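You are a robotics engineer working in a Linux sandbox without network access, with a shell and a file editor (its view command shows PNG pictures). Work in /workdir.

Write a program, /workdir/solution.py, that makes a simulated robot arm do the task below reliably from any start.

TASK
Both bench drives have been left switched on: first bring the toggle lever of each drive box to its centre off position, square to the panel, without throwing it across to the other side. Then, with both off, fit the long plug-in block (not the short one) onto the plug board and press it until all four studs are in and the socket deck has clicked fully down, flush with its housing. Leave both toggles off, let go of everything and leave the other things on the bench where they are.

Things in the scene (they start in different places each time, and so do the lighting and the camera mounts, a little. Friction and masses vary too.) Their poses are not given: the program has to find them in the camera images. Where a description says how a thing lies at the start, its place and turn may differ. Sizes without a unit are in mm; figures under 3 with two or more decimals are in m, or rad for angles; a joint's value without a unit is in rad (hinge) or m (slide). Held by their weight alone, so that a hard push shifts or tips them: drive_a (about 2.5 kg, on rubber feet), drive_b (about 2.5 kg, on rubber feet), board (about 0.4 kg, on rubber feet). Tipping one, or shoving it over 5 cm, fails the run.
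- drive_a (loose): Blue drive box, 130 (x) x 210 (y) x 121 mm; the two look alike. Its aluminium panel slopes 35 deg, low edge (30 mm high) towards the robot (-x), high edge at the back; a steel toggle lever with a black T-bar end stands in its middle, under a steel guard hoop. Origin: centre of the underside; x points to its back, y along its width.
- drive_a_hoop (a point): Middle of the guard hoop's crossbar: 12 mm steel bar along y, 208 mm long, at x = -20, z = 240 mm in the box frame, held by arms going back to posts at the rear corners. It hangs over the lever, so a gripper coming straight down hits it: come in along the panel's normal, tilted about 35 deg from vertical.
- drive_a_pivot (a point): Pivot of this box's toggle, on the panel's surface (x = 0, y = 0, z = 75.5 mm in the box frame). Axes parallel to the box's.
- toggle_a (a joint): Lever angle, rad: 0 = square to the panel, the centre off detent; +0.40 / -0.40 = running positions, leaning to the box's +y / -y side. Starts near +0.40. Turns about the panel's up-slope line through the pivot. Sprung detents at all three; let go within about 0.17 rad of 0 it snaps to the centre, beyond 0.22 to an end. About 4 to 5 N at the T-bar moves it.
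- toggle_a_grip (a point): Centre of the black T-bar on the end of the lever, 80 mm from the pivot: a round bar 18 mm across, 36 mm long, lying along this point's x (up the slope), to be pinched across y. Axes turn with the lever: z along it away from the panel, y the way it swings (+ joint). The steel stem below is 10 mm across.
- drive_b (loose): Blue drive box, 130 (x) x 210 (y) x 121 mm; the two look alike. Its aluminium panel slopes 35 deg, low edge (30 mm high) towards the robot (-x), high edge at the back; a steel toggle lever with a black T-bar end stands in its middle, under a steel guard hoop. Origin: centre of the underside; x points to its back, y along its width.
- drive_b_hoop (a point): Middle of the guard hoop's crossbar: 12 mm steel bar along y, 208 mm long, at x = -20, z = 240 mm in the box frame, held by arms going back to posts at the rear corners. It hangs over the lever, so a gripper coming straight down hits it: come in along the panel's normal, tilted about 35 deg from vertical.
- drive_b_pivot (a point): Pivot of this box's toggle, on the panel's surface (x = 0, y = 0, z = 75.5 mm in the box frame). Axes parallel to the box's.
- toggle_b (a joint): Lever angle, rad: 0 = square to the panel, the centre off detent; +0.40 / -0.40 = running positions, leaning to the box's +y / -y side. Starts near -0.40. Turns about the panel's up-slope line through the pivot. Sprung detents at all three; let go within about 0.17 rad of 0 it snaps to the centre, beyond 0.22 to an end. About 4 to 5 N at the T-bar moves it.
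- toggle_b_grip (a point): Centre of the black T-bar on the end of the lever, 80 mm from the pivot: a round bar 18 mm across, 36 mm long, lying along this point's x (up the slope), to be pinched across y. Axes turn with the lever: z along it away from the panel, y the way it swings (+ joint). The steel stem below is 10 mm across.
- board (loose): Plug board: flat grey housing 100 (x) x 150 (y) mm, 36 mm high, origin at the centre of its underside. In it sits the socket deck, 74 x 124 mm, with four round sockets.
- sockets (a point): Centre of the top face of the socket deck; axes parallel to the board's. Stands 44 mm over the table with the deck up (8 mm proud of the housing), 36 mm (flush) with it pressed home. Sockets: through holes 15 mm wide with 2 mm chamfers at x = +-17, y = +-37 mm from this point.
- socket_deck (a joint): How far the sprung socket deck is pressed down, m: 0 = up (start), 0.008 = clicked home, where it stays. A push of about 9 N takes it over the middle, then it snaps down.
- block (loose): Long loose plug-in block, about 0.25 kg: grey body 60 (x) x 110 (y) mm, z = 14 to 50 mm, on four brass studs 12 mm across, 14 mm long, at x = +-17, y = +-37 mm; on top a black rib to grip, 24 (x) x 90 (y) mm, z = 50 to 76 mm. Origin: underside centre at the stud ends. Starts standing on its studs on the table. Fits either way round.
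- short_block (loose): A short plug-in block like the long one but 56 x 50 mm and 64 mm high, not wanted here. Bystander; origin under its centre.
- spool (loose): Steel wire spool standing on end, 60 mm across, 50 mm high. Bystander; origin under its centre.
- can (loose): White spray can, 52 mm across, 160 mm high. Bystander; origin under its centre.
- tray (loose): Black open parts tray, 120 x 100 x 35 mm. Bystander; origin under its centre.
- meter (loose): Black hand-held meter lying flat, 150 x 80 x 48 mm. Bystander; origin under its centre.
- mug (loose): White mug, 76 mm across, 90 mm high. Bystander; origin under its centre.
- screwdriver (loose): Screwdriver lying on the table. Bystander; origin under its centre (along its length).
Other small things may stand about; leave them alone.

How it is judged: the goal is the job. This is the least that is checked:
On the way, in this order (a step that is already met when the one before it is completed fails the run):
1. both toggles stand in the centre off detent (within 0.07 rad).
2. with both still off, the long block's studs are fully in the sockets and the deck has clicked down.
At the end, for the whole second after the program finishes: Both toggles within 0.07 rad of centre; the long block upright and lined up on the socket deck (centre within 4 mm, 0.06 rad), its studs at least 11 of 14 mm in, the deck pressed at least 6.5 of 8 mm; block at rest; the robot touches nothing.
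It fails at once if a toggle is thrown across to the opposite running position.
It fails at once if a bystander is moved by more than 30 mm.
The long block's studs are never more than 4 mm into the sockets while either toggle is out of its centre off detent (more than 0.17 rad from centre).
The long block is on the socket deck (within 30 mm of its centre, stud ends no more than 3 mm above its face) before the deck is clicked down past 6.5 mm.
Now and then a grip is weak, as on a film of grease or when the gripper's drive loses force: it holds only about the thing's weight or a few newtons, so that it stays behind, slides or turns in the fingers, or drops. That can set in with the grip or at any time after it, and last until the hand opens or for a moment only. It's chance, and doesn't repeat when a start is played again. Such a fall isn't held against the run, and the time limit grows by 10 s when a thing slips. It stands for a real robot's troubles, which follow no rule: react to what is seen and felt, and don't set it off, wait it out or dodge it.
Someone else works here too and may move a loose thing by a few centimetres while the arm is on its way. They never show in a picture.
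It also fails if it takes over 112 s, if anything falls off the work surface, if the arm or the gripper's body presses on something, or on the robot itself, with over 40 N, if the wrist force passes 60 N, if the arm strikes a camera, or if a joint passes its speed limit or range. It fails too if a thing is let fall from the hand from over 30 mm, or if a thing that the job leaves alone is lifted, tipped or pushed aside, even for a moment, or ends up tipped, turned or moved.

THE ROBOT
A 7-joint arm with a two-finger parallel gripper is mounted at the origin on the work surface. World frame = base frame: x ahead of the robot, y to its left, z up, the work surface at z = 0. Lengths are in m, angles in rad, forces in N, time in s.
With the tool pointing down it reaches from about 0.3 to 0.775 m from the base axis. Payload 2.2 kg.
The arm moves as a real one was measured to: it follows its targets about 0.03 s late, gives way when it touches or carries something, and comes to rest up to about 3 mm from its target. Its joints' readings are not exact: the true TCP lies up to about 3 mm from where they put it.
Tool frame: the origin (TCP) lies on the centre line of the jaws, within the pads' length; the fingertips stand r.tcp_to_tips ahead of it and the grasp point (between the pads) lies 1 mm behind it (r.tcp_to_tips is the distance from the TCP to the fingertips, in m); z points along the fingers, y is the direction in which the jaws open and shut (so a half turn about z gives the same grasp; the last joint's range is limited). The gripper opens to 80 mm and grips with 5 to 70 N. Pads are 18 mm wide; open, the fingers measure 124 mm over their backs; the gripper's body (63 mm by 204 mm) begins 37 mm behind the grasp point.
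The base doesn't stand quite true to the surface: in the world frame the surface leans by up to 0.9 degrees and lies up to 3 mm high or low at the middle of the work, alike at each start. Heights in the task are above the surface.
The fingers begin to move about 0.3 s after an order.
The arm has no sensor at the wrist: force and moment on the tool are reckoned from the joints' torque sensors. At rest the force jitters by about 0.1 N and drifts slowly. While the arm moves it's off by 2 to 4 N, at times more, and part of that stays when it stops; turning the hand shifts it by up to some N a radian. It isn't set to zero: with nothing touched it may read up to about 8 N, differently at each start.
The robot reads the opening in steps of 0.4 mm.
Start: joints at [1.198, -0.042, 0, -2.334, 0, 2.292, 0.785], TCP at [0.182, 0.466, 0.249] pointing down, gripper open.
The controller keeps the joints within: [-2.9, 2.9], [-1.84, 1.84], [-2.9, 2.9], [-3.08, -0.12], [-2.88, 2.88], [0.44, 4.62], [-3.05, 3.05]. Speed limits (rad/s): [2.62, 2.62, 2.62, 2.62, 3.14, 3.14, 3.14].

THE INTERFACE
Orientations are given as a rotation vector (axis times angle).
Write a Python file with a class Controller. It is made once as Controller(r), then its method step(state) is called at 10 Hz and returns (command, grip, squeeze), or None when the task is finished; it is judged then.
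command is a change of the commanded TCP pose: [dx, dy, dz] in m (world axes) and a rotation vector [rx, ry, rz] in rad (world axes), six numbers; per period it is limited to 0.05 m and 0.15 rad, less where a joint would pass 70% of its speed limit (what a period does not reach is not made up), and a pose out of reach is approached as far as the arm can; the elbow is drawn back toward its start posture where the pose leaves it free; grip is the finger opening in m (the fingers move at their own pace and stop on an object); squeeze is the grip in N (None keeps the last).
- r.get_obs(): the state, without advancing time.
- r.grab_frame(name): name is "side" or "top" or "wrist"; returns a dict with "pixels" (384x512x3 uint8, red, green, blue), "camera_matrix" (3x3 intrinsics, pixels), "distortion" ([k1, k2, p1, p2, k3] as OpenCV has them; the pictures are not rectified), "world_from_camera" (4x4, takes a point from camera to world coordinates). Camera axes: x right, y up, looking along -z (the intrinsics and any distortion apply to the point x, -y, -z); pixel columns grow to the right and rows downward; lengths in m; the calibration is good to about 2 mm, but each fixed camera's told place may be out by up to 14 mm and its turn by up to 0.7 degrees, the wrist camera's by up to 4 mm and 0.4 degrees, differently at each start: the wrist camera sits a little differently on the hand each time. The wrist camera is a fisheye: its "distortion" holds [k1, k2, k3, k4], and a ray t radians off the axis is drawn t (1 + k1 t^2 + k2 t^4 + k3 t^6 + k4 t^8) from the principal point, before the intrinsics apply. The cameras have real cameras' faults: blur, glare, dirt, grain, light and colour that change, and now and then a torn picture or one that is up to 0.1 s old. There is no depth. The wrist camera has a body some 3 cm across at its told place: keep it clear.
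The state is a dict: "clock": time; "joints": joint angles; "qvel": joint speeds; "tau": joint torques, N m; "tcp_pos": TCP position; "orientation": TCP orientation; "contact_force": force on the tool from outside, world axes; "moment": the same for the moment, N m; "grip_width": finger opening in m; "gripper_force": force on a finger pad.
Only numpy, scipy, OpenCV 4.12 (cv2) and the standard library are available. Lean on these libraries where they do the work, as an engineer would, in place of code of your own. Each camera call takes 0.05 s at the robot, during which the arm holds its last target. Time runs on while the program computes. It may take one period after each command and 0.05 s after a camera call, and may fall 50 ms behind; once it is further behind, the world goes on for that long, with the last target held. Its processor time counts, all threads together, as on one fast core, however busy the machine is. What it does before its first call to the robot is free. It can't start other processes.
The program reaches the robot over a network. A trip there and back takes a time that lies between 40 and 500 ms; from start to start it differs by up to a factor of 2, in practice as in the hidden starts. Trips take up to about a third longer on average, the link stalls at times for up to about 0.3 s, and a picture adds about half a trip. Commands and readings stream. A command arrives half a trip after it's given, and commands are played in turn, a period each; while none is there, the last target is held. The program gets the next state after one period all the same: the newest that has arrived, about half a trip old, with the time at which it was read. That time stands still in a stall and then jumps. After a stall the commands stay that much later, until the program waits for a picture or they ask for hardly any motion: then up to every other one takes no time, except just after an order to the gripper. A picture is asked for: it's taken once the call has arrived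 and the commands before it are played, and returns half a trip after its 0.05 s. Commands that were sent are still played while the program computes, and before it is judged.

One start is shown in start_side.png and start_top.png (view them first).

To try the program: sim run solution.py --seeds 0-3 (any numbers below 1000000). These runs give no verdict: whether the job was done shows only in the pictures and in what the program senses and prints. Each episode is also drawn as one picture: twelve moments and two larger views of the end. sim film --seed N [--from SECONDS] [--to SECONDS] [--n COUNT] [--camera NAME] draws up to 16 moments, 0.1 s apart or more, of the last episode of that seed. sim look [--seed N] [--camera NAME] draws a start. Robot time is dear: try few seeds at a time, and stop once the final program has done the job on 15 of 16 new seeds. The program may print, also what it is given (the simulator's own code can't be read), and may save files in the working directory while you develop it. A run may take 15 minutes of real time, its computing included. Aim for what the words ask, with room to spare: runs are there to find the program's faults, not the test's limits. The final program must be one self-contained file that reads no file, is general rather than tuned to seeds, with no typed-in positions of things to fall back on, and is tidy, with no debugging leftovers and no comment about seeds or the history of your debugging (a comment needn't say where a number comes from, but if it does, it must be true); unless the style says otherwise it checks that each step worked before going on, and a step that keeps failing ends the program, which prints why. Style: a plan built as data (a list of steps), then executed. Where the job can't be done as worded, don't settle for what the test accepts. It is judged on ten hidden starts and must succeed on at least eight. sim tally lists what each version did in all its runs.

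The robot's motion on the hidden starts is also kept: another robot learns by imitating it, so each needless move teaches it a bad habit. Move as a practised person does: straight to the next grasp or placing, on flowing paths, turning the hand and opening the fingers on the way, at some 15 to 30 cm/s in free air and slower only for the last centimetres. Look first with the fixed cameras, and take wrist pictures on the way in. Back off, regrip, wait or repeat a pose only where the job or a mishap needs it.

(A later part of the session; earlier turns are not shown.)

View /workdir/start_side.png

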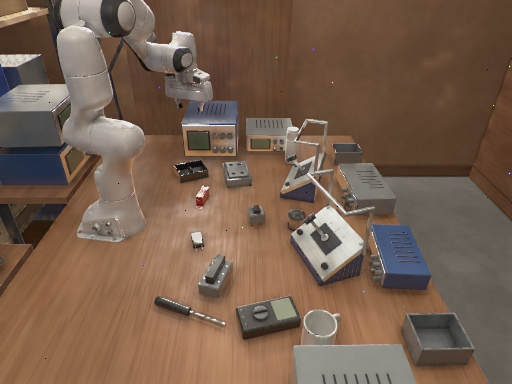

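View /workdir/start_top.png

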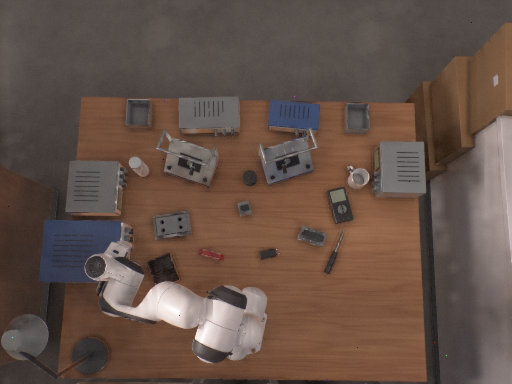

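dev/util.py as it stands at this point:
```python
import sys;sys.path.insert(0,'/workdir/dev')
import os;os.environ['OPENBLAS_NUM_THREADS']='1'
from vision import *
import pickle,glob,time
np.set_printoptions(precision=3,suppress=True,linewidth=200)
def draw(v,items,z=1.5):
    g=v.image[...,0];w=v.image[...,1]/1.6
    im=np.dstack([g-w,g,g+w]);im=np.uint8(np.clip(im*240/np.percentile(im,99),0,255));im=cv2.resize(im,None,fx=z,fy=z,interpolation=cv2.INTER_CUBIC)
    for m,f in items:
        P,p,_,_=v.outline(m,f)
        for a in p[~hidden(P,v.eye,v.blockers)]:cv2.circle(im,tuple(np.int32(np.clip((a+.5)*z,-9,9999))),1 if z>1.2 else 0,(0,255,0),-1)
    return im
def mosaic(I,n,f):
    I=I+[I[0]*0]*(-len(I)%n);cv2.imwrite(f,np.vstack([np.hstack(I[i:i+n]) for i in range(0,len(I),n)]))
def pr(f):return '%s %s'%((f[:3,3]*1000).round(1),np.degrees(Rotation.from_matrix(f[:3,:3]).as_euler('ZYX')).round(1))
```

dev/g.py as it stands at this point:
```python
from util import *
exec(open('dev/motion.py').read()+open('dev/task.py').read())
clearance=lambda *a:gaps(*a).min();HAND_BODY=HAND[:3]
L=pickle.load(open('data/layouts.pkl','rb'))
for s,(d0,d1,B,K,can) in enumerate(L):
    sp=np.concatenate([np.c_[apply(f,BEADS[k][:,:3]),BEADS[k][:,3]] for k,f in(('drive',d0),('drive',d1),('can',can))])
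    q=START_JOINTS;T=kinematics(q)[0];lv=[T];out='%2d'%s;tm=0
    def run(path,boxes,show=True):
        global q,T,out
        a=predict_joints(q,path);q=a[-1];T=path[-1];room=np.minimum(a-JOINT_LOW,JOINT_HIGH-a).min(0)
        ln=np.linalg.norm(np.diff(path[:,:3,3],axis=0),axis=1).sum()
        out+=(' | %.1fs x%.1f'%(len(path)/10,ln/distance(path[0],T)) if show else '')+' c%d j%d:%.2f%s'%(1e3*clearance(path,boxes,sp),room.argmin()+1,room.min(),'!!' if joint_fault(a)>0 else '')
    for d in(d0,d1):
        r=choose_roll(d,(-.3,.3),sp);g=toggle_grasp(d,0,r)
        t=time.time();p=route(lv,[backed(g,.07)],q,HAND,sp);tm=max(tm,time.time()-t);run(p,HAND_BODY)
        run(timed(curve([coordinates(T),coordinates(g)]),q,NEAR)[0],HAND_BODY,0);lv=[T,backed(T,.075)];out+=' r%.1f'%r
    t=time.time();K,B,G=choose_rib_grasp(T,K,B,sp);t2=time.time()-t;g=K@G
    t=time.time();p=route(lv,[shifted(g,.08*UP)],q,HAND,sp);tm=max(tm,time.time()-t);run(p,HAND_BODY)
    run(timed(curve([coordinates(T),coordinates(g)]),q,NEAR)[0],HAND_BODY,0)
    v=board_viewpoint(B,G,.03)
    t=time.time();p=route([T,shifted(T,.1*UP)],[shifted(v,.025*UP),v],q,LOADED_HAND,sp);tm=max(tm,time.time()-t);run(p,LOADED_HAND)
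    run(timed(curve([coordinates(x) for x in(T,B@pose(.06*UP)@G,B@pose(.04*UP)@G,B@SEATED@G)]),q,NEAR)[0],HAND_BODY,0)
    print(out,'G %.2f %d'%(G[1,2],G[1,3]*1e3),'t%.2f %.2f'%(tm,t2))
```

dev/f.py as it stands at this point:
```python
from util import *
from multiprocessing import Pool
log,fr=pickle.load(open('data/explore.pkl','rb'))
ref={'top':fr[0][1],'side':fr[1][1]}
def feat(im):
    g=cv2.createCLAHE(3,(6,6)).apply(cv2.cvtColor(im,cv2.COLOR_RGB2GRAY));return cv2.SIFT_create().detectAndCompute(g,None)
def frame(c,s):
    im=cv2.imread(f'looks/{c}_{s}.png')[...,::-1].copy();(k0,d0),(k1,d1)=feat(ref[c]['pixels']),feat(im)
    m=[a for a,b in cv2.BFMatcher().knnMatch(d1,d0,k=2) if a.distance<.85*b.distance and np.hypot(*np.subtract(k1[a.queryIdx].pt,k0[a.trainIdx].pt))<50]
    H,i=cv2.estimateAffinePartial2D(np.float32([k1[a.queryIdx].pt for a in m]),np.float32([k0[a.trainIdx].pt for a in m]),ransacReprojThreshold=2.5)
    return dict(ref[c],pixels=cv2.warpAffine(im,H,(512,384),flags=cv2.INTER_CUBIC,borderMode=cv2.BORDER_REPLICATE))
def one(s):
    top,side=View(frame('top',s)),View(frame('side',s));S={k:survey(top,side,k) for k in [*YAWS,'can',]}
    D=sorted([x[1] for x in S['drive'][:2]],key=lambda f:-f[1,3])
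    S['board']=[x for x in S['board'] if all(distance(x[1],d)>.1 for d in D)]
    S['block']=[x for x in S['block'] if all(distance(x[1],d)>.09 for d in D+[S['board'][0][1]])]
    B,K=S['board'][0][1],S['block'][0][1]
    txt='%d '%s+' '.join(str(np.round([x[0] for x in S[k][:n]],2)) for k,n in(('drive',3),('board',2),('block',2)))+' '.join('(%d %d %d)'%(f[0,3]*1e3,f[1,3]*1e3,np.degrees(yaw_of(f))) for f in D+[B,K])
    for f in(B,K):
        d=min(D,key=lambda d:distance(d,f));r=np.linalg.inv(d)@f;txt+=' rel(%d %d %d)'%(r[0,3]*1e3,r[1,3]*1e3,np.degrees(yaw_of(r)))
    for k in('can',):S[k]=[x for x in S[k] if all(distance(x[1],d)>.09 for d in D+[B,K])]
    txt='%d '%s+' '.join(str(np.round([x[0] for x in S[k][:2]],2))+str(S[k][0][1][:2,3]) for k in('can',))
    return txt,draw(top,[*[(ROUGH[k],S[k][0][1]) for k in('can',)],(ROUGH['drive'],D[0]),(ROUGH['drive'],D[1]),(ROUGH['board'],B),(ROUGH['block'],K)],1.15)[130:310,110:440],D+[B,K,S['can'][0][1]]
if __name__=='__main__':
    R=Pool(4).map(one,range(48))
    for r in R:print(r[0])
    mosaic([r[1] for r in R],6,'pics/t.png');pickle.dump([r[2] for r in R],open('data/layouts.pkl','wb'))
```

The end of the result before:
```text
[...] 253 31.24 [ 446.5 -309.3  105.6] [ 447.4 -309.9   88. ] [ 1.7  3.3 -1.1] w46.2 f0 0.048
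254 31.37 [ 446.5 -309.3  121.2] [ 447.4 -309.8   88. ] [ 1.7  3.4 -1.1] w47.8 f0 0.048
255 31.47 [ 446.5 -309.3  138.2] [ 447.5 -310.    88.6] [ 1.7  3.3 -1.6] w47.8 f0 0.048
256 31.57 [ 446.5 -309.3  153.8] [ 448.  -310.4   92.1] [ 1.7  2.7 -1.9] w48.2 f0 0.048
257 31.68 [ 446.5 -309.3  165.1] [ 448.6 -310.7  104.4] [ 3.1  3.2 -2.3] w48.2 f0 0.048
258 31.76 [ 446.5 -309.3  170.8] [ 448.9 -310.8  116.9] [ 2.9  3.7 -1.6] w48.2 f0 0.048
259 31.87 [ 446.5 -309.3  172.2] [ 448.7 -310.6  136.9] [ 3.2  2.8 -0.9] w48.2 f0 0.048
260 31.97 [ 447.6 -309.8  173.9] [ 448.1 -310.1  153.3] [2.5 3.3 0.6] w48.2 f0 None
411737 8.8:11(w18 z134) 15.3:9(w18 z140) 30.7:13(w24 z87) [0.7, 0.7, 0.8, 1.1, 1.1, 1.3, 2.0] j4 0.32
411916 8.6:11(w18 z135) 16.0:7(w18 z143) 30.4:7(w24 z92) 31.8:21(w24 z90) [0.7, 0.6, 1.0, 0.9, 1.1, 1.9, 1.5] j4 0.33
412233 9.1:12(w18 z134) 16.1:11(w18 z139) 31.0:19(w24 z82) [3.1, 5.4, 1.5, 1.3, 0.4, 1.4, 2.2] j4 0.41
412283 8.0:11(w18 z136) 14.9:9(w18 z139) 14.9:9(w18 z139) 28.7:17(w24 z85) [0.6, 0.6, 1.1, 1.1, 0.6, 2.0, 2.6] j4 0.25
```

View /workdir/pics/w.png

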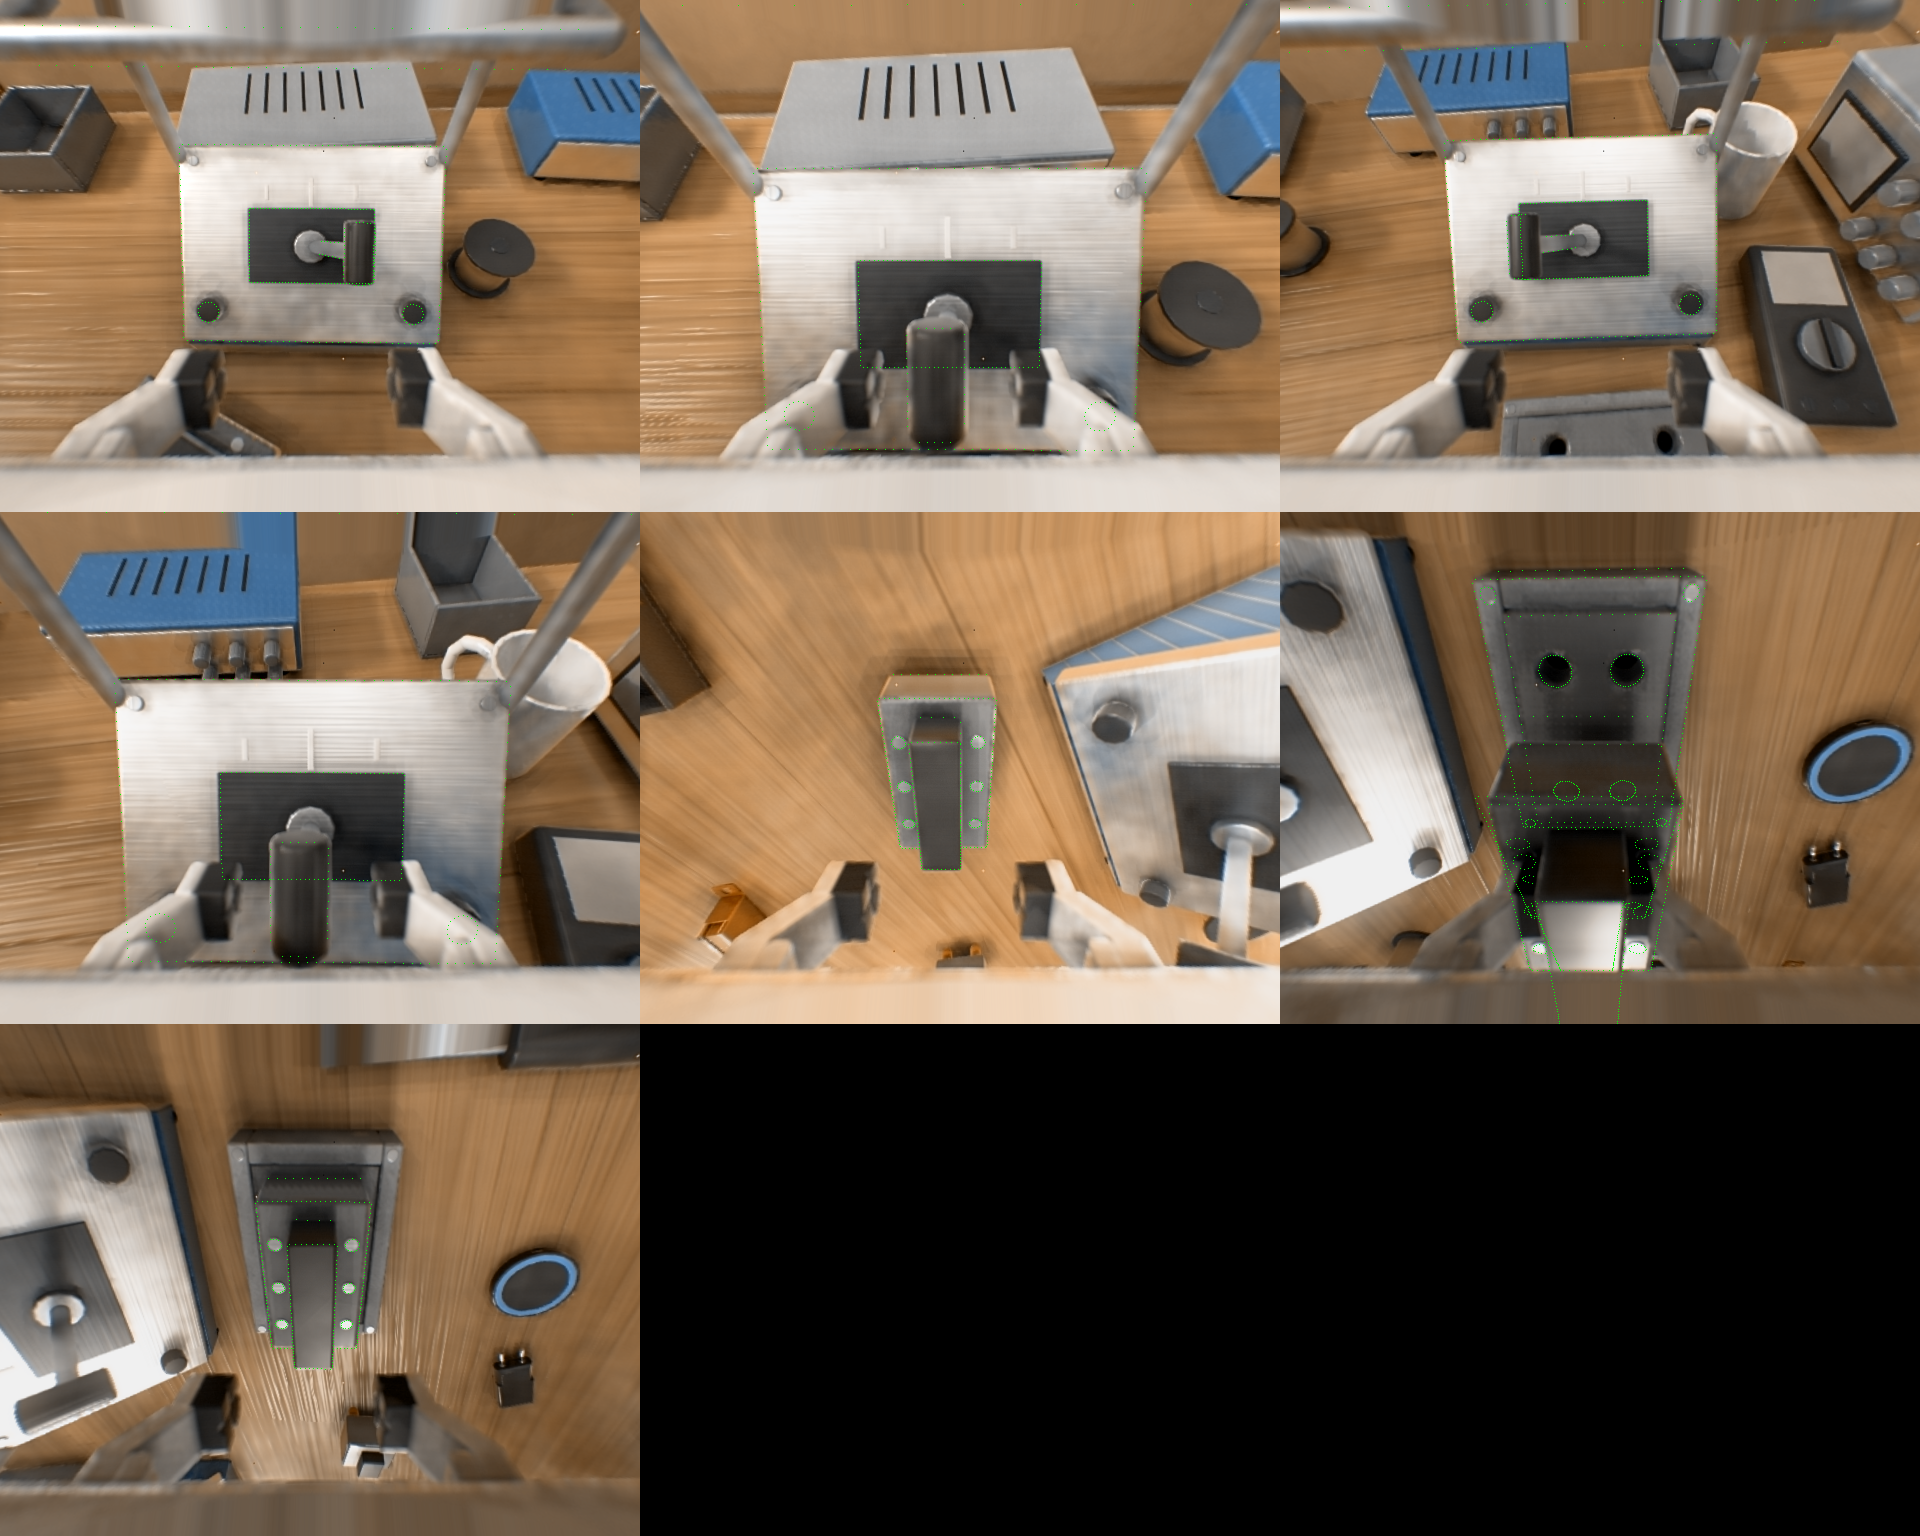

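```bash
cd /workdir; cat > dev/c3.py <<'E'
from util import *
exec(open('dev/motion.py').read())
from scipy.optimize import least_squares
S=[]
for f in sorted(glob.glob('data/r_*')):
    R=pickle.load(open(f,'rb'));L=R['log'];P=[(k,o) for n,fr,o,k in R['fr']][2:]
    for (a,oa),(b,ob) in zip(P,P[1:]):
        if b-a>10 and len(S)<70:
            T=kinematics(oa['joints'])[0];path=[T]
            for x in L[a:b]:path.append(nudged(path[-1],x[1][0]))
            if distance(path[0],path[-1])<.12:continue
            Q=np.array([x[0]['joints'] for x in L[a+4:b]]+[ob['joints']])
            C=np.array([coordinates(p) for p in path])*[1,.5,1,.2,.2,.2];ts=np.arange(0,len(C)-.99,.05);Ci=np.array([np.interp(ts,np.arange(len(C)),c) for c in C.T]).T
            t=[ts[np.linalg.norm(Ci-coordinates(kinematics(q)[0])*[1,.5,1,.2,.2,.2],axis=1).argmin()] for q in Q];t[-1]=len(C)-1
            S.append((oa['joints'],path,Q,t))
def res(w):
    global POSTURE_PULL;POSTURE_PULL=w;E=[]
    for q,p,Q,t in S:
        a=predict_joints(q,p);E.append(np.array([np.interp(t,np.arange(len(a)),c) for c in a.T]).T-Q)
    return E
w=POSTURE_PULL.copy();print(np.array([abs(e).max() for e in res(w)]))
for w2 in([0,0,.07,0,0,0,0],[0,.1,.1,.1,.1,.1,0],[0,.05,.05,.05,.05,.05,0]):print(np.array([abs(e).max() for e in res(np.array(w2))]))
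r=least_squares(lambda w:np.concatenate(res(w)).ravel(),w,x_scale=.02,max_nfev=12);print(r.x,np.array([abs(e).max() for e in res(r.x)]))
I=[cv2.resize(cv2.imread(f'looks/top_{s}.png')[130:220,100:190],None,fx=4,fy=4,interpolation=cv2.INTER_CUBIC) for s in(1,12,14,18,46)]+[cv2.resize(cv2.imread(f'looks/side_{s}.png')[90:180,235:325],None,fx=4,fy=4,interpolation=cv2.INTER_CUBIC) for s in(1,12,14,18,46)]
mosaic(I,5,'pics/t.png')
E
python3 dev/c3.py
```

View /workdir/pics/t.png

```text
[0.094 0.036 0.044 0.081 0.024 0.022 0.048 0.02  0.115 0.03  0.031 0.048 0.068 0.035 0.049 0.11  0.042 0.019 0.042 0.069]
[1.086 0.184 0.194 0.366 0.08  0.107 0.106 0.036 0.115 0.089 0.109 0.04  0.183 0.174 0.136 0.114 0.035 0.149 0.115 0.078]
[0.08  0.15  0.046 0.164 0.051 0.087 0.054 0.086 0.106 0.106 0.038 0.078 0.139 0.105 0.061 0.103 0.048 0.079 0.053 0.102]
[0.166 0.105 0.044 0.109 0.023 0.068 0.053 0.071 0.121 0.06  0.031 0.047 0.098 0.063 0.068 0.122 0.038 0.064 0.055 0.087]
[ 0.     0.034  0.071 -0.014  0.077  0.072  0.001] [0.078 0.036 0.044 0.086 0.03  0.027 0.049 0.02  0.115 0.036 0.029 0.05  0.061 0.041 0.046 0.109 0.044 0.02  0.042 0.068]
```

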